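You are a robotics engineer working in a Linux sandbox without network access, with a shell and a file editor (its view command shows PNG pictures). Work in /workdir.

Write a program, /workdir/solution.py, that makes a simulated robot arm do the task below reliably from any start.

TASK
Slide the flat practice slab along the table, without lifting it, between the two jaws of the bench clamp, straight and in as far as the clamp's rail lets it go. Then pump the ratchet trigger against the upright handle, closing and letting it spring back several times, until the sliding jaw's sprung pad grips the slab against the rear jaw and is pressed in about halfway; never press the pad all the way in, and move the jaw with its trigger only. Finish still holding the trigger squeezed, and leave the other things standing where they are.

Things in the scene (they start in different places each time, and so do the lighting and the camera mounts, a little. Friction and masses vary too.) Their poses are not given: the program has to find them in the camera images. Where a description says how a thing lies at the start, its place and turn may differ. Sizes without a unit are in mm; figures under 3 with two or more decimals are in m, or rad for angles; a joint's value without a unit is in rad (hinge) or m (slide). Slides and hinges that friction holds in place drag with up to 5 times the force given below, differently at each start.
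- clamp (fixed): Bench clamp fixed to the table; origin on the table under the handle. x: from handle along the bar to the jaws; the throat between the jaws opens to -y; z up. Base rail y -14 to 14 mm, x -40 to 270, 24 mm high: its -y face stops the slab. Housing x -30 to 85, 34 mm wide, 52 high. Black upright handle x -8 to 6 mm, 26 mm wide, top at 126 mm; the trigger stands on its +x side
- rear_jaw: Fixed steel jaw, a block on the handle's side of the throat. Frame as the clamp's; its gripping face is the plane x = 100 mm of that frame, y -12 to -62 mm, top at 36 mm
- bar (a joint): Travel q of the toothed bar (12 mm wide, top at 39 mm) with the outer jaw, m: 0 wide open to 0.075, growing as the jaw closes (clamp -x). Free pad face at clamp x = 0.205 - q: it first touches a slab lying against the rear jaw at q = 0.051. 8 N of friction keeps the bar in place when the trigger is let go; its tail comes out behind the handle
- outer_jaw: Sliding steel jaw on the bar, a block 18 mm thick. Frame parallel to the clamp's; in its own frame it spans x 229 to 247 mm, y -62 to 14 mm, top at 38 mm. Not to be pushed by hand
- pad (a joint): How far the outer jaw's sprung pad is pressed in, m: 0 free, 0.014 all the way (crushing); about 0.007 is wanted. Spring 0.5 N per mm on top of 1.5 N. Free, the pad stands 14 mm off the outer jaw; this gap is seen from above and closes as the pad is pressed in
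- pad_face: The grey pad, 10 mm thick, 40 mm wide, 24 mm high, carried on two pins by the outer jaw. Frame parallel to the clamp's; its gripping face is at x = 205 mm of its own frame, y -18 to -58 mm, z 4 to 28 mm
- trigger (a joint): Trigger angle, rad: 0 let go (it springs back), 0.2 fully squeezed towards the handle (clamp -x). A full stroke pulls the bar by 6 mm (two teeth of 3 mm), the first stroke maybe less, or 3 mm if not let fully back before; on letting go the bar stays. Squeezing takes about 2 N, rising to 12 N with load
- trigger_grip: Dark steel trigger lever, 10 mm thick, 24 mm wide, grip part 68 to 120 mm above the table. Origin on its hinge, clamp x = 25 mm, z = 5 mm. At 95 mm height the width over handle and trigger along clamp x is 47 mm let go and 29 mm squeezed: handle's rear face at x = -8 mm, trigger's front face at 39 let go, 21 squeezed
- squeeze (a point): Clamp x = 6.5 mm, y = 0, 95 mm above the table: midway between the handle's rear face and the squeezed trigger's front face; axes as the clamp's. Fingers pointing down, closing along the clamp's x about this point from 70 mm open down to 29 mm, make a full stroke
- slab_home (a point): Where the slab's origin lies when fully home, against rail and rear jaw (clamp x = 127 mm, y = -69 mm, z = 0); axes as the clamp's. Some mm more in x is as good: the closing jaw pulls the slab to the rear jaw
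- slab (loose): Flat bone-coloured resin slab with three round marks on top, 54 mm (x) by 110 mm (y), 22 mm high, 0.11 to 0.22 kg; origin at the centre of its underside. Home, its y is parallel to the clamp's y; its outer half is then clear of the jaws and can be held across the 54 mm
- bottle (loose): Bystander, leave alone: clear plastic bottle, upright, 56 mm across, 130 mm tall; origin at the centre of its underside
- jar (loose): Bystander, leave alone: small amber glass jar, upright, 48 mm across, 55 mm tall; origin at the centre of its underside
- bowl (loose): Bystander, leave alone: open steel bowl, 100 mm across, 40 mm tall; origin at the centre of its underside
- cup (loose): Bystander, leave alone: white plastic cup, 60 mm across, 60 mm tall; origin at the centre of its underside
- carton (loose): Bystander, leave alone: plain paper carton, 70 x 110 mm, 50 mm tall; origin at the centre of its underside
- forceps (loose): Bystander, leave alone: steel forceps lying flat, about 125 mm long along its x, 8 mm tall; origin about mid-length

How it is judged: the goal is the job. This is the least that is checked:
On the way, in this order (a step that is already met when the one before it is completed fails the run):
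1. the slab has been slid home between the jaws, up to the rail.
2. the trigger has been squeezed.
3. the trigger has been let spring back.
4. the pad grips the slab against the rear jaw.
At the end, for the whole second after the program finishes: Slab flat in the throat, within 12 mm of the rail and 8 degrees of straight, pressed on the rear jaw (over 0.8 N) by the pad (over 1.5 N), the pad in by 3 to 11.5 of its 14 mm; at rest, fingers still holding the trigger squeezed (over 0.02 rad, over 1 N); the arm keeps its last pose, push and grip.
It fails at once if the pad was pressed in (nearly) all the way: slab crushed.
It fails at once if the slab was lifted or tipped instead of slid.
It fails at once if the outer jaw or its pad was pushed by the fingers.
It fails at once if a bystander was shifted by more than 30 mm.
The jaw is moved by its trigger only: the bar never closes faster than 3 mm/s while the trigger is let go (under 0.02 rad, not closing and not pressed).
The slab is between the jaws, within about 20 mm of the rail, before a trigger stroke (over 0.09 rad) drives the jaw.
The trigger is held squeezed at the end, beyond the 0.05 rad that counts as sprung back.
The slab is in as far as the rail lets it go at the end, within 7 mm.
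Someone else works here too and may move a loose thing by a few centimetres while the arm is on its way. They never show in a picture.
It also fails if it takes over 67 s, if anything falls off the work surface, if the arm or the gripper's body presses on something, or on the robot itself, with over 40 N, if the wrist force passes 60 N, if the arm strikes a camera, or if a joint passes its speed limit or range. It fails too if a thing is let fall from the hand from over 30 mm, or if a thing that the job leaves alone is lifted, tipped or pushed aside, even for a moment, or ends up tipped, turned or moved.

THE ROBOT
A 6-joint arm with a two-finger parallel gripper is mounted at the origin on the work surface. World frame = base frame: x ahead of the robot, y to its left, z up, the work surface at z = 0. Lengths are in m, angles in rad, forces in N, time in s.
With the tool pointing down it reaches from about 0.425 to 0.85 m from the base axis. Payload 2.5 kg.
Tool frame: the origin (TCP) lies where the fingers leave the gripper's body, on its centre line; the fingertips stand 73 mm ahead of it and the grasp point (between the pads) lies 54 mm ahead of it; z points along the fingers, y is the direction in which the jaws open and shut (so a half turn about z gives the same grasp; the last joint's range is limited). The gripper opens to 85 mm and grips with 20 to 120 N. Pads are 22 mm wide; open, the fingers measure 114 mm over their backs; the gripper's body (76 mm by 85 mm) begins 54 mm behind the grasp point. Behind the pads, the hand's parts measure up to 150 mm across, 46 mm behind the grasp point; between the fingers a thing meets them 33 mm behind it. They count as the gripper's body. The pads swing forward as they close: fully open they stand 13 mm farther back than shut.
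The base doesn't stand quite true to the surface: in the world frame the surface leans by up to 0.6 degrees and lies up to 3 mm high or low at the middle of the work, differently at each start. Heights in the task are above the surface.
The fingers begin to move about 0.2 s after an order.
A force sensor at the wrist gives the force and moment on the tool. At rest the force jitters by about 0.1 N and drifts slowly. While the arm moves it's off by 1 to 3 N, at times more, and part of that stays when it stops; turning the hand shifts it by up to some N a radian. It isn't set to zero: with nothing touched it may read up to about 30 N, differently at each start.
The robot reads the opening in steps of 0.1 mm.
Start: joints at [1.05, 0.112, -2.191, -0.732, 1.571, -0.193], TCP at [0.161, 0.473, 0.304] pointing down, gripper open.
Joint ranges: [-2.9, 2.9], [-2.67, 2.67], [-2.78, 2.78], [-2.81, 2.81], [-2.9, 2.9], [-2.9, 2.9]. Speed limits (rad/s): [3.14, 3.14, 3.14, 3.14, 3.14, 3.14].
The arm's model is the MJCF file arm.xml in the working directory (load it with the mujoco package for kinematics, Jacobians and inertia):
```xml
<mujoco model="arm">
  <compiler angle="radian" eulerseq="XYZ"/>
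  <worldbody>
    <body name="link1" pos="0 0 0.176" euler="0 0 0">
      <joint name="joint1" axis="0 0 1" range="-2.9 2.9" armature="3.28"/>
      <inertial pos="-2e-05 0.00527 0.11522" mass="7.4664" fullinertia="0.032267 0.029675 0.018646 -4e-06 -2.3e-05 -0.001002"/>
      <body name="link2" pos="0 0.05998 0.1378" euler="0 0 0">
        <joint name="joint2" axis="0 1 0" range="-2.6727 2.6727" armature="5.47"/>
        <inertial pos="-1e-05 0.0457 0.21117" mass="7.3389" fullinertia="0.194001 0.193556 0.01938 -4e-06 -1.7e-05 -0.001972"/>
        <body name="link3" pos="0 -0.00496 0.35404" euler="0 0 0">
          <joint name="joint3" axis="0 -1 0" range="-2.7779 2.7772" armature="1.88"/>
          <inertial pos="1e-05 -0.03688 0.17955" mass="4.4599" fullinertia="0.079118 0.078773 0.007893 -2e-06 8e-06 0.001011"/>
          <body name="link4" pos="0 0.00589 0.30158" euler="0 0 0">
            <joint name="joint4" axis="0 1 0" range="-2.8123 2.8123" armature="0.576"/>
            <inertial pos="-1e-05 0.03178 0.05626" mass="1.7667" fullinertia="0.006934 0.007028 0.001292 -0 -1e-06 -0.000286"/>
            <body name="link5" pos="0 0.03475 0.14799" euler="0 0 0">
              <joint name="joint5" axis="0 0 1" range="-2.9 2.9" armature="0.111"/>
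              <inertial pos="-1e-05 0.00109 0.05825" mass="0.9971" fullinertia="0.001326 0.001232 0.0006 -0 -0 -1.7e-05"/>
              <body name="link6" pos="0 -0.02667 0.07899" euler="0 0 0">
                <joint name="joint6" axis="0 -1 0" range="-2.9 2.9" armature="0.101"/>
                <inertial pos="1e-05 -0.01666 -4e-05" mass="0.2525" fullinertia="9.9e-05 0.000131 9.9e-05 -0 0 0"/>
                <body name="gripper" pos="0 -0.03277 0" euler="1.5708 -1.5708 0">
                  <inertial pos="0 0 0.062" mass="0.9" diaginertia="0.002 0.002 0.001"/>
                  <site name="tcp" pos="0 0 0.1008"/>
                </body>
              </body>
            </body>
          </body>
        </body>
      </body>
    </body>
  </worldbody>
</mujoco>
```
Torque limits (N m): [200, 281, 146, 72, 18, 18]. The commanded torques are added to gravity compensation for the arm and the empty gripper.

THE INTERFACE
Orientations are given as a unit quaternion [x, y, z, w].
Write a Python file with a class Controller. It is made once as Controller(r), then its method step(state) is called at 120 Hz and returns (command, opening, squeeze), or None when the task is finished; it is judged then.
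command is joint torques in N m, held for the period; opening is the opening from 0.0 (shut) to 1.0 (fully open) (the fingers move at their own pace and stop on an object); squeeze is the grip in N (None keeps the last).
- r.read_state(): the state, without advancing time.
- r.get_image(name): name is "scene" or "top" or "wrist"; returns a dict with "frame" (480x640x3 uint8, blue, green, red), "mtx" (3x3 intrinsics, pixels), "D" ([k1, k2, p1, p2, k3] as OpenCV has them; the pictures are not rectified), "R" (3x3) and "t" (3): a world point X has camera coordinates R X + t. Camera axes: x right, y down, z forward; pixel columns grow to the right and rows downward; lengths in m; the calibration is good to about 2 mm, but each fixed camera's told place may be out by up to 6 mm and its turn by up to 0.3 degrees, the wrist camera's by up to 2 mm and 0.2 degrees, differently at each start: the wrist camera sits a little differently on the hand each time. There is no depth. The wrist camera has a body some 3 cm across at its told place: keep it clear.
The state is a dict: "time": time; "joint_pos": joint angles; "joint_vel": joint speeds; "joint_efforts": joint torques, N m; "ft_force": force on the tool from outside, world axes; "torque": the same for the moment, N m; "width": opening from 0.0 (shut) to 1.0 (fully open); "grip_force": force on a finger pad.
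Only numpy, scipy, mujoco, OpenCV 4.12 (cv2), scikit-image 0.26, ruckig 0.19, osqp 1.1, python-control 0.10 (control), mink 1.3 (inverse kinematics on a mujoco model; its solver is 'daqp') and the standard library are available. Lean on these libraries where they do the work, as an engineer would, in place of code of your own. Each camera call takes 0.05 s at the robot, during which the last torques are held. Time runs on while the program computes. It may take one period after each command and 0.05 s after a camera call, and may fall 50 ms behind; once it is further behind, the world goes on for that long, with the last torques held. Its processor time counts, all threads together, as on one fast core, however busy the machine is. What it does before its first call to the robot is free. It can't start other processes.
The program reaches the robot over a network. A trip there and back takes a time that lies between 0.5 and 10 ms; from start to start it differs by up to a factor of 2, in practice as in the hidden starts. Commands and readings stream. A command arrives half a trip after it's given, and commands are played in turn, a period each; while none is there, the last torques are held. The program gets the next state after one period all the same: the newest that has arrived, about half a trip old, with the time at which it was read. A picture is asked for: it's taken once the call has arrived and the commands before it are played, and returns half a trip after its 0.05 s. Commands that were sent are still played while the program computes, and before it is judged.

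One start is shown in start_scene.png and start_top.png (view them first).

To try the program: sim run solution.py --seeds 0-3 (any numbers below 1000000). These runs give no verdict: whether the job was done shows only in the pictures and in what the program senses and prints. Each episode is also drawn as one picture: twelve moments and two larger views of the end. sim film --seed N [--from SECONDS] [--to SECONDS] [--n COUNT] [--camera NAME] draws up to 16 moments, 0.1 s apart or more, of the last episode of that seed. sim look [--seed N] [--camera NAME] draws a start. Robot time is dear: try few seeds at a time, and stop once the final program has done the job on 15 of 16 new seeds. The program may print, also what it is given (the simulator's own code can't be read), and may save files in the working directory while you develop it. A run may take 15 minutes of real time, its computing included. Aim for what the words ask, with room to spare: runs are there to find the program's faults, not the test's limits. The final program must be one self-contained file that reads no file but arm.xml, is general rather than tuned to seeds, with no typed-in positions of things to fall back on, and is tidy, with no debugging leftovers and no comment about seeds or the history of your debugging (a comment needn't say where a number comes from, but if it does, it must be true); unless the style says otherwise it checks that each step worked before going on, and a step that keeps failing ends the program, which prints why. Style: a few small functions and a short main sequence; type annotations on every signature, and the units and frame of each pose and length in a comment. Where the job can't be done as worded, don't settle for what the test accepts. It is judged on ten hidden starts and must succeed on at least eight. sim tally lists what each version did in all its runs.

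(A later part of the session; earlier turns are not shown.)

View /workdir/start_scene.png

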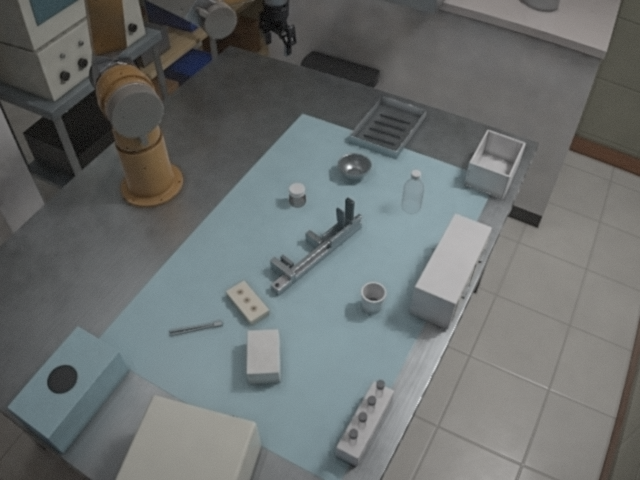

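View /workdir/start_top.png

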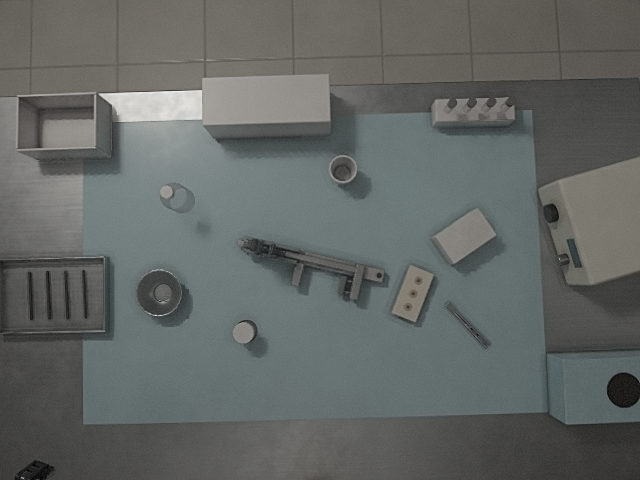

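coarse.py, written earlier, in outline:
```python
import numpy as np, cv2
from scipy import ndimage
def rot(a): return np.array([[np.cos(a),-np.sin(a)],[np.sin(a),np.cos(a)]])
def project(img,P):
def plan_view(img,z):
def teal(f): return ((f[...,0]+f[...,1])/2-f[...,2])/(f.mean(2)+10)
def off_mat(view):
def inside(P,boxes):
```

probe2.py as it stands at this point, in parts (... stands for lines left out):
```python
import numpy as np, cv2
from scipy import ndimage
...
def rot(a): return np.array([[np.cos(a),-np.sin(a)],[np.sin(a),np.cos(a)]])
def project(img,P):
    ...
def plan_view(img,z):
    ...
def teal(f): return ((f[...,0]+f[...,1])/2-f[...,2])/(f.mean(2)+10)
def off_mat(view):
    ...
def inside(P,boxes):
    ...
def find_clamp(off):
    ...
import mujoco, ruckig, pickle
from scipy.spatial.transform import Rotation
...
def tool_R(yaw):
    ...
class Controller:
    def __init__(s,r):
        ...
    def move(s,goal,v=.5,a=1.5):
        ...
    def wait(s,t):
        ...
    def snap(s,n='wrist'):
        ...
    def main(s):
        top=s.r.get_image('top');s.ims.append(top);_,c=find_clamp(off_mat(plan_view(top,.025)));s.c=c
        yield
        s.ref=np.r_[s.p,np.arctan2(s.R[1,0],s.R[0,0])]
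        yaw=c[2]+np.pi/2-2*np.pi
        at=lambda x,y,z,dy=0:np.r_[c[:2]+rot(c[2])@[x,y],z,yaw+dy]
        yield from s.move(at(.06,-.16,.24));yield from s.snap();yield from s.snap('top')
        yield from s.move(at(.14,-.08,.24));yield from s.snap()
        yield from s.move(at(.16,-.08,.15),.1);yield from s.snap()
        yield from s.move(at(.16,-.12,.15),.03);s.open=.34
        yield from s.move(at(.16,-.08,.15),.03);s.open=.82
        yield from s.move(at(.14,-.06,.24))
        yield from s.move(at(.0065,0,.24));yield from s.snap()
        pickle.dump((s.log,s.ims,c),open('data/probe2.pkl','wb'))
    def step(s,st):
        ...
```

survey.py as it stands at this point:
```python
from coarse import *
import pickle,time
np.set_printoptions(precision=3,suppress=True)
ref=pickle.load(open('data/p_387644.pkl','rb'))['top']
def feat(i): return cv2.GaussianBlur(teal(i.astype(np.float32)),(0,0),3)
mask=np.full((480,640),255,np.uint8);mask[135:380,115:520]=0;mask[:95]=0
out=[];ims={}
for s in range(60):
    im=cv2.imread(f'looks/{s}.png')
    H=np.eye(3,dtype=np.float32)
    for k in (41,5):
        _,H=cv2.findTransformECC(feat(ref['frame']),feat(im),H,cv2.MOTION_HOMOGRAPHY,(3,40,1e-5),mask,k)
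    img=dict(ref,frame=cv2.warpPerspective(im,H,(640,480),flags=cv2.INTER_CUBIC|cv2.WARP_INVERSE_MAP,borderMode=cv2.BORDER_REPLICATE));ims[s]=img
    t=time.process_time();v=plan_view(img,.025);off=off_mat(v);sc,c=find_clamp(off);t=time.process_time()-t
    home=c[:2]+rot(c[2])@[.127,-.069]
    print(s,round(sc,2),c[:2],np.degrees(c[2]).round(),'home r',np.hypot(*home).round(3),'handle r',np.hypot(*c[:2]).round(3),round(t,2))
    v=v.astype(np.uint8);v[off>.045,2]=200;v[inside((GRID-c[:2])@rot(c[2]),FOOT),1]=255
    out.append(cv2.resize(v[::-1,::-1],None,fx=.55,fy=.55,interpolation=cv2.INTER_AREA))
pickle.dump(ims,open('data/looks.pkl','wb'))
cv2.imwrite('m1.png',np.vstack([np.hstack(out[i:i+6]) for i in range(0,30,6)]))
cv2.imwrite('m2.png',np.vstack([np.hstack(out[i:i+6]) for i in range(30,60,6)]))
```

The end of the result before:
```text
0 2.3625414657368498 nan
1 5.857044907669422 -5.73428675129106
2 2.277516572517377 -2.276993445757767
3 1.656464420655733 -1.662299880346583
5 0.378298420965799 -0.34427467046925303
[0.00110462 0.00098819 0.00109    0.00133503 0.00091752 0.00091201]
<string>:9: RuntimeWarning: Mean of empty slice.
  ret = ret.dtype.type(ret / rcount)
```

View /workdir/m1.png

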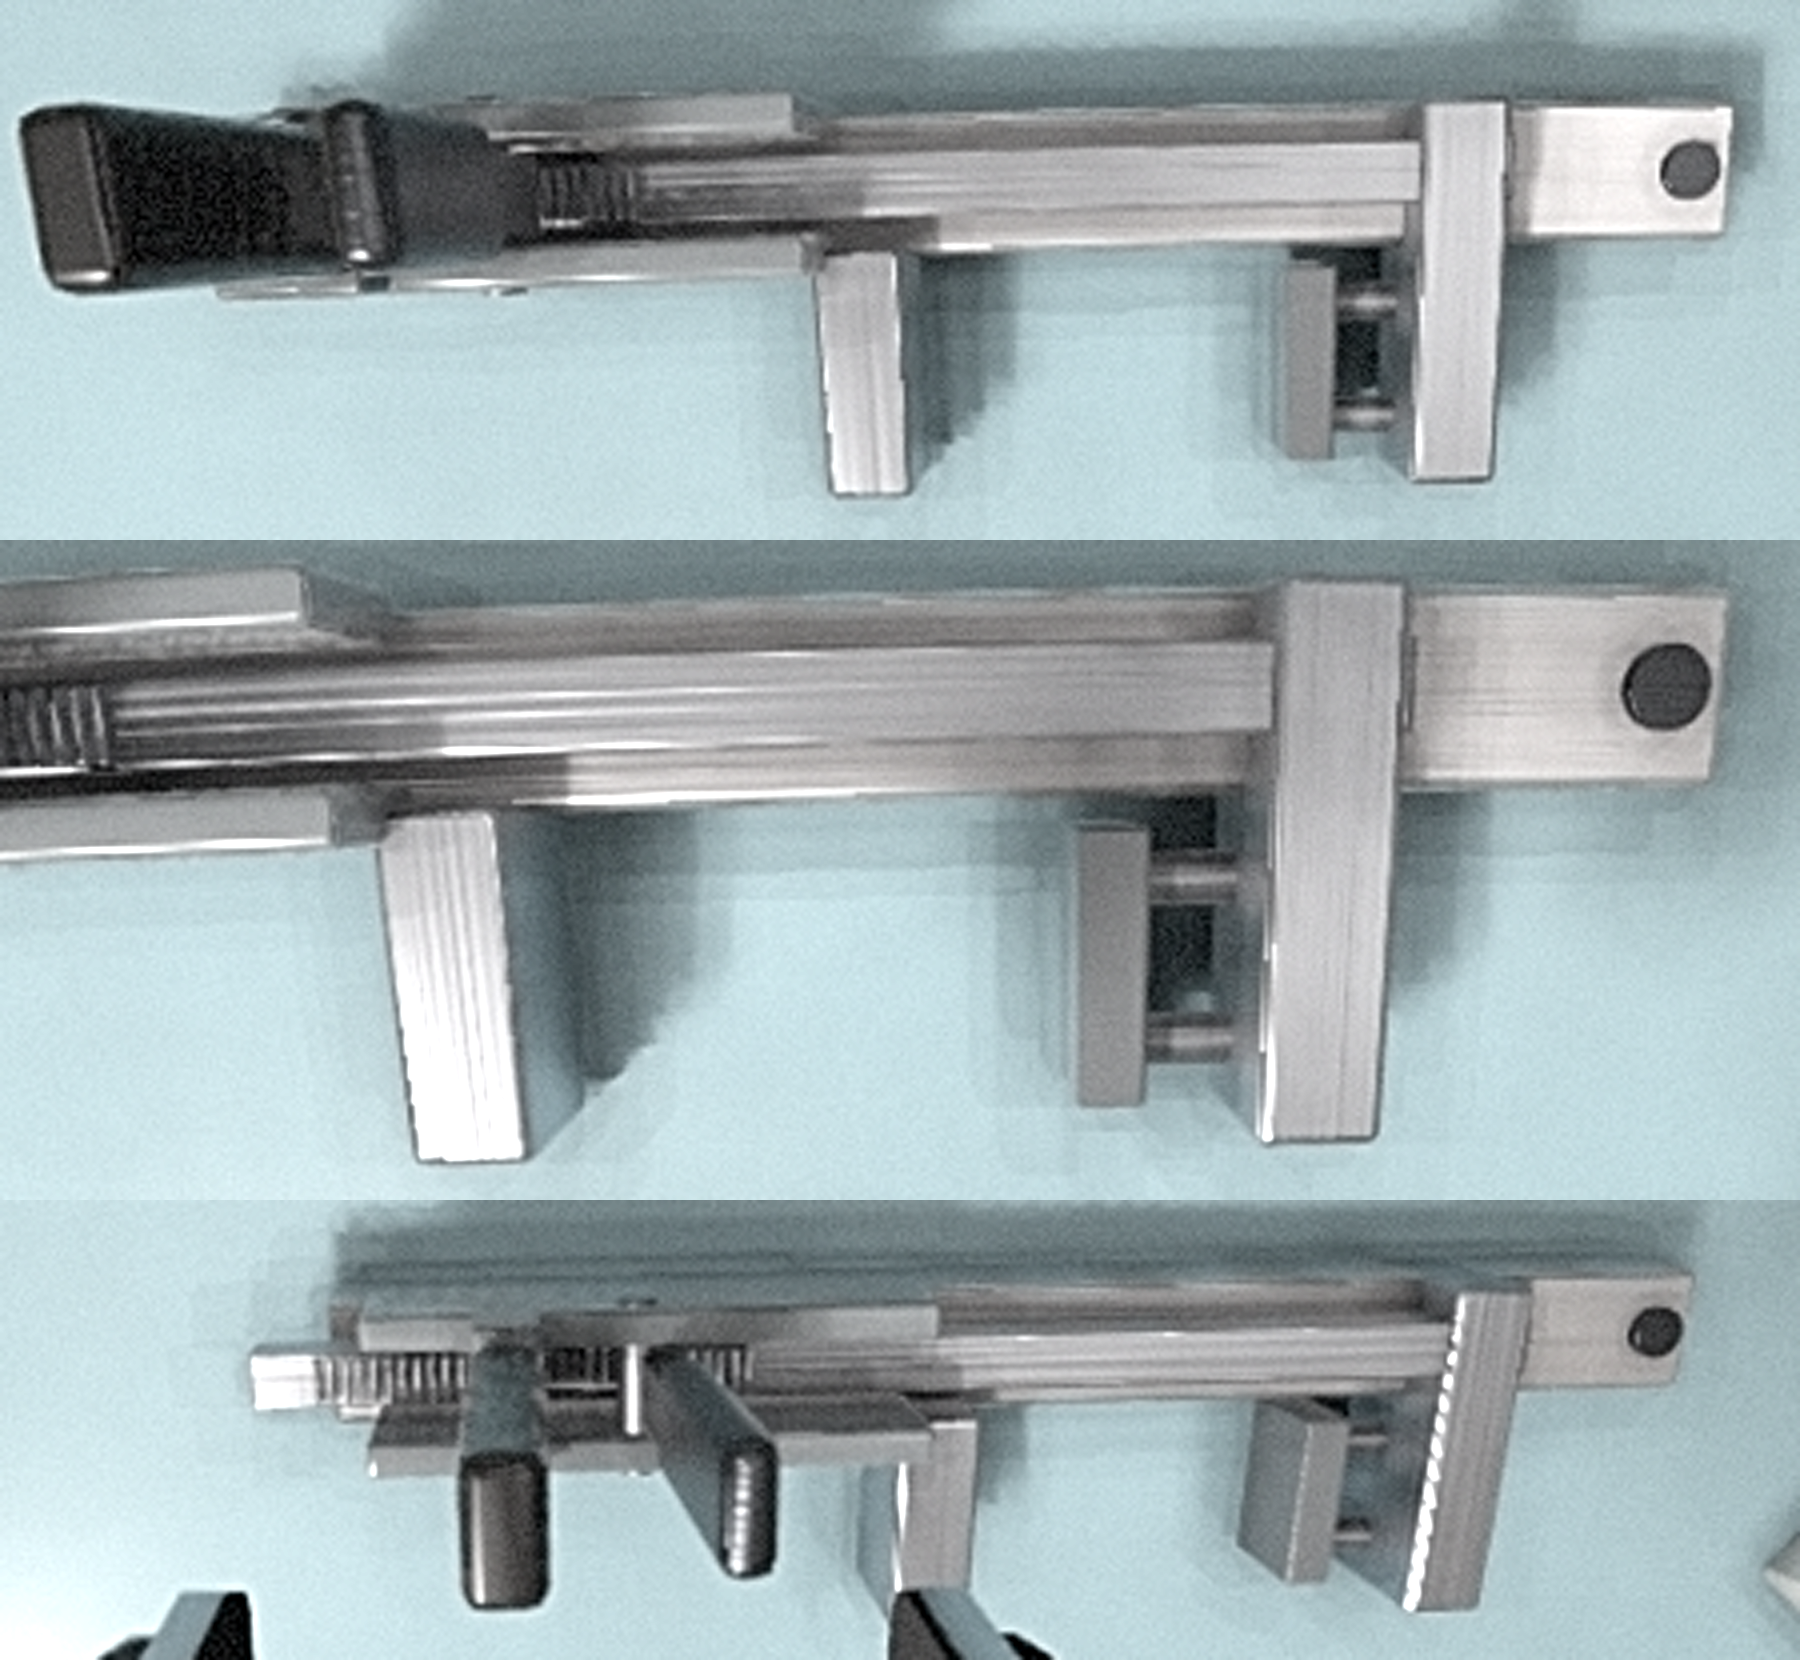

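```bash
cd /workdir; mkdir -p dev; cat > dev/a.py <<'E'
"""Slide the slab into the bench clamp, then pump the trigger until the pad is half pressed in.

Units are m, rad, N and s; tables marked "mm" are in millimetres.
Frames: "world" is the robot's base frame, "clamp" and "slab" are the things' own frames.
"""
from dataclasses import dataclass
from itertools import product
from typing import Any, Callable, Generator

import cv2
import mujoco
import numpy as np
import ruckig
from scipy import ndimage
from scipy.optimize import least_squares
from scipy.spatial.transform import Rotation
from skimage.graph import route_through_array

Array = np.ndarray
Image = dict[str, Any]  # a picture with its calibration, as the robot gives it
Pose = Array      # of a thing: world x, y, z (m), yaw (rad), then bar travel and pad press (m)
HandPose = Array  # grasp point's world x, y, z (m), yaw of tool x, wrist's lean to tool x (rad)
Steps = Generator[Array | None, None, Any]  # yields each period: None to servo, or joint torques

cv2.setNumThreads(1)
MM = 1e-3
DT = 1 / 120
UP = np.array([0.0, 0.0, 1.0])
X, Y, Z, YAW, BAR, PAD = range(6)

# The task; lengths in m, places in the clamp frame.
SLAB_WIDTH, SLAB_HEIGHT, MARK_PITCH = 0.054, 0.022, 0.030
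HOME = np.array([0.127, -0.069])           # slab centre against rail and rear jaw
SQUEEZE = np.array([0.007, 0.0, 0.103])    # grasp point for pumping, palm clear of the handle
BAR_AT_TOUCH, PAD_WANTED, TOOTH = 0.051, 0.007, 0.003

# The hand; lengths in m, forces in N.
GRASP_AHEAD = 0.054                        # grasp point along tool z
FULL_OPEN, SLAB_OPEN = 0.085, 0.068
TRIGGER_FREE, TRIGGER_ONE_TOOTH, TRIGGER_SQUEEZED = 0.077, 0.054, 0.033  # finger openings
GRIP_HEIGHT, HOVER_HEIGHT, TRAVEL_HEIGHT = 0.022, 0.095, 0.185  # grasp point above the table
MIN_REACH = 0.40                           # wrist from the base axis
SLAB_GRIP, TRIGGER_GRIP, DOWN_FORCE = 50.0, 30.0, 5.0

# Edges of top faces, mm, own frame: x0, y0, x1, y1, z, moves with the bar, moves with the pad.
CLAMP_EDGES = [
    (105, -14, 268, -14, 24, 0, 0), (105, 14, 268, 14, 24, 0, 0), (270, -13, 270, 13, 24, 0, 0),
    (45, -17, 83, -17, 52, 0, 0), (45, 17, 83, 17, 52, 0, 0), (85, 11, 85, 16, 52, 0, 0),
    (100, -6, 165, -6, 39, 0, 0), (100, 6, 165, 6, 39, 0, 0),
    (-8, -11, -8, 11, 124, 0, 0), (6, -11, 6, 11, 124, 0, 0),
    (-5, -13, 3, -13, 124, 0, 0), (-5, 13, 3, 13, 124, 0, 0),
    (100, -60, 100, -18, 36, 0, 0), (85, -60, 85, -24, 36, 0, 0), (87, -62, 98, -62, 36, 0, 0),
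    (229, -60, 229, 12, 38, 1, 0), (247, -60, 247, 12, 38, 1, 0),
    (231, -62, 245, -62, 38, 1, 0), (231, 14, 245, 14, 38, 1, 0),
    (205, -57, 205, -19, 28, 1, 1), (215, -57, 215, -19, 28, 1, 1), (206, -58, 214, -58, 28, 1, 1)]
SLAB_EDGES = [(-27, -53, -27, 53, 22, 0, 0), (27, -53, 27, 53, 22, 0, 0),
              (-25, -55, 25, -55, 22, 0, 0), (-25, 55, 25, 55, 22, 0, 0)]

# Outlines from above, mm, own frame: x from, x to, y from, y to.
RAIL, HOUSING, HANDLE = (-40, 270, -14, 14), (-30, 85, -17, 17), (-8, 42, -13, 13)
REAR_JAW, JAW_TRAVEL, SLAB = (85, 100, -62, -12), (160, 250, -66, -14), (-27, 27, -55, 55)

# Plan views cover the table in the arm's reach; GRID holds each cell's world x, y (m).
CELL = 0.002
GRID = np.stack(np.mgrid[0.16:0.96:CELL, -0.56:0.56:CELL], -1)


class Failure(Exception):
    """A step that did not work."""


# ---------------------------------------------------------------- geometry

def rot(angle: float) -> Array:
    return np.array([[np.cos(angle), -np.sin(angle)], [np.sin(angle), np.cos(angle)]])


def wrap(angle: float, period: float = 2 * np.pi) -> float:
    return (angle + period / 2) % period - period / 2


def to_world(pose: Pose, xy: Array) -> Array:
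    """Points (m) in a thing's frame, to world x, y."""
    return np.asarray(xy) @ rot(pose[YAW]).T + pose[:2]


def to_local(pose: Pose, xy: Array) -> Array:
    """World x, y (m), to a thing's frame."""
    return (xy - pose[:2]) @ rot(pose[YAW])


def box_distance(xy: Array, *boxes: tuple) -> Array:
    """Signed distance (m) from points (m) to the nearest outline (mm), all in one frame."""
    best = np.inf
    for x0, x1, y0, y1 in np.array(boxes) * MM:
        dx = np.maximum(x0 - xy[..., 0], xy[..., 0] - x1)
        dy = np.maximum(y0 - xy[..., 1], xy[..., 1] - y1)
        best = np.minimum(best, np.where((dx > 0) & (dy > 0), np.hypot(dx, dy), np.maximum(dx, dy)))
    return best


def lookup(plan: Array, xy: Array) -> Array:
    """A plan view's values at world x, y (m)."""
    cells = np.moveaxis((xy - GRID[0, 0]) / CELL, -1, 0)
    return ndimage.map_coordinates(plan, cells, order=1, mode="nearest")


# ---------------------------------------------------------------- vision

def camera_place(image: Image) -> Array:
    """World x, y, z (m) of the camera."""
    return -image["R"].T @ image["t"]


def sample(image: Image, xy: Array, z: Array | float) -> Array:
    """The colours at a two-dimensional array of world points (m)."""
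    seen = np.dstack([xy, np.broadcast_to(z, xy.shape[:2])]) @ image["R"].T + image["t"]
    x, y = (seen[..., i] / np.maximum(seen[..., 2], MM) for i in (0, 1))
    k1, k2, p1, p2, k3 = image["D"]
    r2 = np.minimum(x * x + y * y, 2.5)  # far outside the picture the lens model folds back
    gain = 1 + r2 * (k1 + r2 * (k2 + r2 * k3))
    bent = np.dstack([x * gain + 2 * p1 * x * y + p2 * (r2 + 2 * x * x),
                      y * gain + 2 * p2 * x * y + p1 * (r2 + 2 * y * y)])
    pixels = bent * np.diag(image["mtx"])[:2] + image["mtx"][:2, 2]
    return cv2.remap(image["frame"].astype(np.float32), pixels.astype(np.float32), None,
                     cv2.INTER_LINEAR)


def coolness(colours: Array) -> Array:
    """Blue-green against red, nearly the same in light and in shade."""
    return (colours[..., :2].mean(-1) - colours[..., 2]) / (colours.mean(-1) + 10)


def off_mat(top: Image) -> Array:
    """Plan view of how unlike the mat the colour is: 0 on the mat, about 1 on grey things."""
    cool = coolness(cv2.GaussianBlur(sample(top, GRID, SLAB_HEIGHT), (0, 0), 1))
    nearby = cv2.resize(ndimage.percentile_filter(cool[::8, ::8], 70, size=13), cool.shape[::-1])
    return np.clip((np.maximum(nearby, np.percentile(cool, 75) - 0.05) - cool) / 0.12, 0, 1)


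def edge_profiles(image: Image, edges: list, pose: Pose, reach: float) -> tuple[Array, Array, Array]:
    """Look across short pieces of a model's edges, `reach` (m) to either side.

    Returns the offsets (m), each piece's edge strength at them, and d(offset)/d(pose).
    """
    rows = []
    for edge in np.array(edges, float):
        run = edge[2:4] - edge[:2]
        count = int(np.ceil(np.linalg.norm(run) / 14))
        for along in np.linspace(0, 1, 8 * count).reshape(count, 8, 1):
            rows.append(((edge[:2] + along * run) * MM, abs(run[::-1]) / np.linalg.norm(run), edge[4:]))
    points, across, extra = map(np.array, zip(*rows))
    z, joints = extra[:, 0] * MM + pose[Z], extra[:, 1:] * [-1, 1]
    points[..., 0] += (joints @ pose[BAR:])[:, None]
    points, normals = to_world(pose, points), across @ rot(pose[YAW]).T

    camera = camera_place(image)
    step = (camera[Z] - pose[Z]) / image["mtx"][0, 0] / 4  # a quarter of a pixel, m
    offsets = np.arange(-int(reach / step) - 8, int(reach / step) + 9) * step
    xy = points[:, :, None] + offsets[:, None] * normals[:, None, None]
    colours = sample(image, xy.reshape(len(z), -1, 2), z[:, None]).reshape(len(z), 8, -1, 3).mean(1)
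    signals = np.array([np.log(colours.mean(-1) + 20), 3 * coolness(colours)])
    strength = np.linalg.norm(ndimage.gaussian_filter1d(signals, 3, order=1), axis=0)

    middles = points.mean(1)
    by_height = ((middles - camera[:2]) * normals).sum(1) / (camera[Z] - z)
    by_yaw = ((middles - pose[:2]) @ rot(np.pi / 2).T * normals).sum(1)
    return offsets, strength / (strength + 0.02), np.c_[normals, by_height, by_yaw, joints * across[:, :1]]


def search_edges(image: Image, pose: Pose, shifts: dict[int, Array]) -> Pose:
    """Try every combination of the shifts (m, rad) of a clamp pose; X and Y are in its own frame."""
    trials = np.zeros((np.prod([len(s) for s in shifts.values()]), 6))
    trials[:, list(shifts)] = list(product(*shifts.values()))
    trials[:, :2] = trials[:, :2] @ rot(pose[YAW]).T
    offsets, strength, jacobian = edge_profiles(image, CLAMP_EDGES, pose, 0.045)
    score = sum(np.interp(trials @ row, offsets, piece) for row, piece in zip(jacobian, strength))
    return pose + trials[np.argmax(score)]


def fit_edges(image: Image, edges: list, guess: Pose, spread: tuple) -> tuple[Pose, float]:
    """Refine a pose known to `spread` (mm, mrad); also gives the share of the edges that fit."""
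    pose, spread = guess.copy(), np.array(spread) * MM + 1e-6
    for window in (12, 8, 5):  # quarter pixels
        offsets, strength, jacobian = edge_profiles(image, edges, pose, 0.005)
        step = offsets[1] - offsets[0]
        peaks = strength * (strength == ndimage.maximum_filter1d(strength, 3))
        best = np.argmax(peaks * np.exp(-0.5 * (offsets / (window * step)) ** 2), axis=1)
        weight = strength[np.arange(len(best)), best]
        a = np.r_[jacobian * spread * weight[:, None] / (2 * step), np.eye(6)]
        b = np.r_[offsets[best] * weight / (2 * step), (guess - pose) / spread]
        change = spread * least_squares(lambda u: a @ u - b, np.zeros(6), lambda u: a.copy(),
                                        loss="soft_l1", f_scale=0.7, max_nfev=8).x
        pose += change
    return pose, float(np.mean((abs(jacobian @ change - offsets[best]) < 5 * step) & (weight > 0.25)))


def find_clamp(top: Image) -> Pose:
    """Rough pose of the clamp anywhere on the mat, by its outline."""
    things = off_mat(top)[::2, ::2].astype(np.float32)
    patch = (np.stack(np.indices((91, 91)), -1) - 45) * 2 * CELL
    middle = np.array([0.115, 0.0])  # of the rail, m, clamp frame
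    best, pose = -np.inf, np.zeros(6)
    for yaw in np.radians(np.arange(-180, 180, 4)):
        local = patch @ rot(yaw) + middle
        distance = box_distance(local, RAIL, HOUSING, REAR_JAW)
        body = (distance <= 0) + 0.3 * (box_distance(local, JAW_TRAVEL) < 0)
        rim = (body == 0) & (distance < 0.016)
        score = cv2.matchTemplate(things, np.float32(body / body.sum() - rim / rim.sum()), cv2.TM_CCORR)
        i, j = np.unravel_index(score.argmax(), score.shape)
        if score[i, j] > best:
            best, pose = score[i, j], np.r_[GRID[2 * i + 90, 2 * j + 90] - rot(yaw) @ middle, 0, yaw, 0, 0]
    return pose


def measure_clamp(image: Image, guess: Pose, height_spread: float) -> Pose:
    """Pose and bar travel of the clamp with its pad free, from a guess good to about 15 mm."""
    pose, near = np.r_[guess[:BAR], BAR_AT_TOUCH / 2, 0], np.arange(-18, 18.1, 0.75) * MM
    pose = search_edges(image, pose, {Y: near, YAW: np.arange(-0.06, 0.061, 0.005)})
    pose = search_edges(image, pose, {X: near, BAR: np.arange(-26, 26.1, 0.75) * MM})
    pose, share = fit_edges(image, CLAMP_EDGES, pose, (5, 5, height_spread, 30, 5, 0))
    if share < 0.5:
        raise Failure("the clamp was not recognised")
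    return pose


def find_slab(image: Image, height_spread: float) -> Pose:
    """Pose of the slab (yaw up to a half turn), by its row of three brown marks, then its edges."""
    view = sample(image, GRID, SLAB_HEIGHT)
    spot, around = (cv2.GaussianBlur(view, (0, 0), sigma) for sigma in (1.5, 5))
    darker = np.log((around[..., 0] + 10) / (spot[..., 0] + 10))
    marks = np.minimum(darker, 3 * (coolness(around) - coolness(spot)))
    peaks = (marks == ndimage.maximum_filter(marks, 7)) & (marks > 0.05)
    yaws = np.radians(np.arange(0, 180, 1.5))
    along = MARK_PITCH * np.c_[-np.sin(yaws), np.cos(yaws)]
    centres = GRID[peaks][:, None]
    score = np.prod([lookup(marks, centres + k * along).clip(0) for k in (-1, 0, 1)], axis=0)
    for i in np.argsort(-score.max(1))[:3]:
        guess = np.r_[centres[i, 0], 0, yaws[score[i].argmax()], 0, 0]
        pose, share = fit_edges(image, SLAB_EDGES, guess, (4, 4, height_spread, 60, 0, 0))
        if share > 0.55 and score[i].max() > 0.05 ** 3:
            return pose
    raise Failure("the slab was not found")


def plan_place(top: Image, point: Array) -> Array:
    """World x, y (m) at which a raised world point (m) shows in the plan view."""
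    camera = camera_place(top)
    return camera[:2] + (point[:2] - camera[:2]) * (camera[Z] - SLAB_HEIGHT) / (camera[Z] - point[Z])


class Table:
    """What stands on the table, as the top camera sees it."""

    def __init__(self, top: Image) -> None:
        self.camera = camera_place(top)
        self.clamp = measure_clamp(top, find_clamp(top), 0)
        self.slab = find_slab(top, 0)
        self.occupied = self.bystanders(top, box_distance(to_local(self.slab, GRID), SLAB))

    def bystanders(self, top: Image, from_slab: Array) -> Array:
        """Plan view of all that is not mat, clamp or slab."""
        from_clamp = box_distance(to_local(self.clamp, GRID), *clamp_outline(self.clamp))
        found = (off_mat(top) > 0.4) & (from_slab > 0.008) & (from_clamp > 0.010)
        labels, _ = ndimage.label(found)
        return found & (np.bincount(labels.ravel())[labels] > 25)

    def refresh(self, top: Image, clamp: Pose, slab: Pose, arm_points: Array) -> None:
        """Take in a new picture wherever the arm (world points, m) does not hide the table."""
        hidden = np.zeros(GRID.shape[:2], np.uint8)
        line = [(plan_place(top, point) - GRID[0, 0])[::-1] / CELL for point in arm_points]
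        cv2.polylines(hidden, [np.int32(line)], False, 1, int(0.23 / CELL))
        true_xy = to_world(clamp, to_local(self.clamp, GRID))
        fresh = self.bystanders(top, box_distance(to_local(slab, true_xy), SLAB))
        self.occupied = np.where(hidden, self.occupied, fresh)

    def distances(self, clamp: Pose) -> list[Array]:
        """Plan views of the distance (m) to any thing, to those over 40 mm and over 70 mm tall.

        The top camera's error is taken out by matching its view of the clamp to `clamp`.
        """
        labels, count = ndimage.label(self.occupied)
        depth = cv2.distanceTransform(np.uint8(self.occupied), cv2.DIST_L2, 5) * CELL
        bulky, tall = np.zeros((2, *labels.shape), bool)
        for label in range(1, count + 1):
            blob = labels == label
            radius = depth[blob].max()
            if radius > 0.019:
                bulky |= blob
            elif radius > 0.009 and np.ptp(GRID[blob], axis=0).max() < 0.045:
                # Of the clear bottle only the cap shows, 0.13 m above its foot.
                scale = (self.camera[Z] - 0.13) / (self.camera[Z] - SLAB_HEIGHT)
                foot = self.camera[:2] + (GRID[blob].mean(0) - self.camera[:2]) * scale
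                tall |= np.linalg.norm(GRID - foot, axis=-1) < 0.030
        local = to_local(clamp, GRID)
        seen_at = to_world(self.clamp, local)
        layers = ((self.occupied | tall, clamp_outline(clamp)), (bulky | tall, [HOUSING]), (tall, [HANDLE]))
        return [np.minimum(lookup(cv2.distanceTransform(np.uint8(~mask), cv2.DIST_L2, 5), seen_at) * CELL,
                           box_distance(local, *boxes)) for mask, boxes in layers]


def clamp_outline(clamp: Pose) -> list[tuple]:
    """Outlines (mm, clamp frame) of the clamp with its outer jaw and the bar's tail."""
    travel = clamp[BAR] / MM
    return [RAIL, HOUSING, REAR_JAW, (205 - travel, 247 - travel, -62, 14), (-45 - travel, 0, -6, 6)]


# ---------------------------------------------------------------- planning

@dataclass
class Slide:
    """How to bring the slab to the throat. A "place" is its centre's world x, y (m) and the
    heading (rad) of its leading end, which is also the hand's yaw."""
    behind: float  # grasp point behind the slab's centre, m
    lean: float    # rad
    path: Array    # places, joined by straight moves

    def hand(self, place: Array, z: float) -> HandPose:
        """The hand that holds the slab at a place, its grasp point at world height z (m)."""
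        return np.r_[place[:2] - self.behind * rot(place[2])[:, 0], z, place[2], self.lean]


def outline_points(box: tuple) -> Array:
    """Points (m) along an outline (mm)."""
    x0, x1, y0, y1 = box
    corners = np.array([(x0, y0), (x1, y0), (x1, y1), (x0, y1), (x0, y0)]) * MM
    return np.vstack([np.linspace(a, b, int(np.linalg.norm(b - a) / 0.012) + 1, endpoint=False)
                      for a, b in zip(corners, corners[1:])])


def clearance(places: Array, slide: Slide, distances: list[Array], opening: float = SLAB_WIDTH) -> Array:
    """Room (m) that slab, hand and arm have at each place."""
    half = opening / 2 / MM
    # Layer, height above the grasp point (m), outline about the hand's axis (mm, tool x and y).
    hand = [(0, 0.005, (-14, 14, -half - 15, half + 15)), (1, 0.035, (-19, 19, -half - 30, half + 30)),
            (2, 0.060, (-40, 40, -75, 75)), (2, 0.120, (40, 90, -25, 25))]
    parts = [(layer, outline_points(box) + [height * np.tan(slide.lean) - slide.behind, 0])
             for layer, height, box in hand] + [(0, outline_points(SLAB)[:, ::-1])]
    centre, turn = places[..., 0] + 1j * places[..., 1], np.exp(1j * places[..., 2])
    wrist = centre + turn * (0.21 * np.sin(slide.lean) - slide.behind)
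    last_joint = np.angle(wrist) - np.arcsin(0.096 / np.maximum(abs(wrist), 0.1)) - places[..., 2]
    room = np.minimum(abs(wrist) - MIN_REACH + 0.010, 0.1 * (2.8 - abs(last_joint)))
    origin = np.complex64((centre - complex(*GRID[0, 0])) / CELL + 0.5 + 0.5j)
    turn = np.complex64(turn / CELL)
    for layer, points in parts:
        for x, y in points:
            cell = origin + turn * complex(x, y)
            index = cell.real.astype(np.int32) * GRID.shape[1] + cell.imag.astype(np.int32)
            room = np.minimum(room, distances[layer].take(index, mode="clip"))
    return room


def route(start: Array, goal: Array, room: Callable[[Array], Array]) -> Array:
    """Places from start to goal, on a grid, trading length against room."""
    step, margin = np.array([0.006, 0.006, 0.12]), np.array([0.13, 0.13, 0.8])
    low = np.floor((np.minimum(start - goal, 0) - margin) / step).astype(int)
    high = np.ceil((np.maximum(start - goal, 0) + margin) / step).astype(int)
    places = goal + (np.stack(np.indices(high - low + 1), -1) + low) * step
    cost = 1 + (0.018 / np.maximum(room(places), 0.5 * MM)) ** 3
    cells, _ = route_through_array(cost, np.round((start - goal) / step).astype(int) - low, -low)
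    return np.vstack([start, places[tuple(np.transpose(cells))][1:-1], goal])


def straighten(path: Array, room: Callable[[Array], Array]) -> Array:
    """Replace stretches of a path by straight moves that keep nearly as much room."""
    had, kept = np.minimum(room(path), 0.018), [0]
    while kept[-1] < len(path) - 1:
        i = kept[-1]
        lines = room(np.linspace(path[i], path[i + 1:], 60)).min(0)
        good = lines >= 0.9 * np.minimum.accumulate(had[i:])[1:]
        kept.append(i + 1 + max(np.flatnonzero(good), default=0))
    return path[kept]


def throat_place(clamp: Pose, side_gap: float, rail_gap: float) -> Array:
    """The slab's place when straight in the throat, with gaps (m) to rear jaw and rail."""
    return np.r_[to_world(clamp, HOME + [side_gap, -rail_gap]), wrap(clamp[YAW] + np.pi / 2)]


def plan_slide(slab: Pose, clamp: Pose, distances: list[Array]) -> Slide:
    """Choose a grip, and a path that ends with the slab's tip midway between the jaws."""
    goal = throat_place(clamp, (BAR_AT_TOUCH - clamp[BAR]) / 2, 0.030)
    lean = 0.3 if np.hypot(*goal[:2]) < MIN_REACH + 0.08 else 0.0  # keeps the wrist off the base
    options = []
    for heading in (wrap(slab[YAW] + np.pi / 2), wrap(slab[YAW] - np.pi / 2)):
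        ends = np.array([np.r_[slab[:2], heading], goal])
        grips = [Slide(behind, lean, ends) for behind in (0.028, 0.034, 0.022, 0.040)]
        rooms = [min(clearance(ends, grip, distances, SLAB_OPEN)[0], 0.012) for grip in grips]
        options.append((max(rooms), abs(heading - goal[2]), grips[np.argmax(rooms)]))
    best, best_room = None, 0.002
    for grip_room, _, slide in sorted(options, key=lambda option: (-option[0], option[1])):
        if grip_room > best_room:
            room = partial(clearance, slide=slide, distances=distances)
            if room(np.linspace(*slide.path, 60)).min() < 0.012:
                slide.path = straighten(route(*slide.path, room), room)
            least = min(grip_room, room(np.linspace(slide.path[:-1], slide.path[1:], 60)).min())
            if least > best_room:
                best, best_room = slide, least + 0.003
    if best is None:
        raise Failure("there is no clear way to slide the slab to the throat")
    return best
E
sed -i 's/^from itertools import product/from functools import partial\nfrom itertools import product/' dev/a.py
cat > dev/viz.py <<'E'
import sys;sys.path.insert(0,'/workdir/dev');sys.path.insert(0,'/workdir')
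import os
if os.path.exists('/workdir/solution.py'): from solution import *
else: from a import *
from coarse import project
import pickle,time
np.set_printoptions(precision=1,suppress=True,linewidth=170)
def draw(img,items,S=3):
    f=cv2.resize(img['frame'],None,fx=S,fy=S,interpolation=cv2.INTER_CUBIC);f=np.clip(f*1.4,0,255).astype(np.uint8)
    for E,p in items:
      for e in np.array(E,float):
        P=np.linspace(e[:2],e[2:4],6)*MM;P[:,0]+=-e[5]*p[4]+e[6]*p[5]
        uv=project(img,np.c_[to_world(p,P),np.full(6,e[4]*MM+p[2])])
        cv2.polylines(f,[((uv+.5)*S-.5).round().astype(np.int32)],False,(0,0,255),1)
    return f
def drawplan(img,T,s):
    v=sample(img,GRID,.022).astype(np.uint8);v[T.occupied,2]=200
    v[box_distance(to_local(T.clamp,GRID),*clamp_outline(T.clamp))<0,1]=200
    if s:
      for a,b in zip(s.path,s.path[1:]):
        for p in np.linspace(a,b,4):
            for box,c in(((-55,55,-27,27),(255,255,255)),((-14-s.behind*1e3,14-s.behind*1e3,-42,42),(255,0,0))):
                P=outline_points(box)@rot(p[2]).T+p[:2];cv2.polylines(v,[np.int32((P-GRID[0,0])[:,::-1]/CELL+.5)],True,c,1)
    return v[::-1,::-1][70:370,140:470].copy()
E
cat > dev/t1.py <<'E'
from viz import *
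L,ims,c=pickle.load(open('data/probe2.pkl','rb'))
T=Table(ims[0]);print(T.clamp*1e3,T.slab*1e3);o=[]
for i in (1,3,4,5):
    t=time.process_time();p=measure_clamp(ims[i],T.clamp,4);t=time.process_time()-t
    print(p*1e3,fit_edges(ims[i],CLAMP_EDGES,p,(3,3,3,20,3,3))[0]*1e3,fit_edges(ims[i],CLAMP_EDGES,p,(3,3,3,20,3,3))[1],t);o.append(draw(ims[i],[(CLAMP_EDGES,p)]))
t=time.process_time();print(find_slab(ims[1],4)*1e3,time.process_time()-t)
cv2.imwrite('m1.png',np.vstack([o[1][270:680],o[2][270:760],o[3][580:930]]))
o=[]
for k,img in pickle.load(open('data/looks.pkl','rb')).items():
    t=time.process_time()
    try:T=Table(img)
    except Failure as e: print(k,e);continue
    t1=time.process_time();D=T.distances(T.clamp)
    try:s=plan_slide(T.slab,T.clamp,D)
    except Failure as e: print(k,e);o.append(drawplan(img,T,None));continue
    r=clearance(np.linspace(s.path[:-1],s.path[1:],60),s,D).min();g=clearance(s.path,s,D,SLAB_OPEN)[0]
    print(k,f'q {T.clamp[4]*1e3:.1f} n {len(s.path)} room {r*1e3:.0f} grip {g*1e3:.0f} b {s.behind} lean {s.lean} turn {s.path[-1,2]-s.path[0,2]:.1f} t {t1-t:.2f} {time.process_time()-t1:.2f}')
    if min(r,g)<.011 or s.lean or len(s.path)>4:
        v=drawplan(img,T,s);cv2.putText(v,str(k),(5,20),0,.7,(0,255,255),2);o.append(v)
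o=(o+[o[0]*0]*20)[:20]
cv2.imwrite('m2.png',np.vstack([np.hstack(o[i:i+5]) for i in range(0,20,5)]))
E
python dev/t1.py
```

View /workdir/m1.png

View /workdir/m2.png

```text
[  662.     25.     -0.  -1865.7    27.6    -0. ] [ 459.9   53.8    0.  1541.7    0.     0. ]
[  661.2    25.3    -2.8 -1861.4    25.     -0. ] [  661.8    24.7    -7.  -1858.2    23.6    -0.1] 0.7532467532467533 0.10952941799999993
[  660.6    26.6     0.5 -1863.2    25.7    -0. ] [  660.6    26.6     0.6 -1863.1    25.4    -0.6] 0.8961038961038961 0.10806938599999993
[  660.8    27.3     0.3 -1861.4    24.9    -0. ] [  660.8    27.4     0.3 -1861.2    24.9    -0.1] 0.7662337662337663 0.1460926429999998
[  658.8    25.     -0.7 -1858.5    26.9     0. ] [  658.9    24.9    -0.7 -1860.     27.1     0.5] 0.8831168831168831 0.101887579
Traceback (most recent call last):
  File "/workdir/dev/t1.py", line 7, in <module>
    t=time.process_time();print(find_slab(ims[1],4)*1e3,time.process_time()-t)
                                ~~~~~~~~~^^^^^^^^^^
  File "/workdir/dev/a.py", line 244, in find_slab
    raise Failure("the slab was not found")
a.Failure: the slab was not found
```

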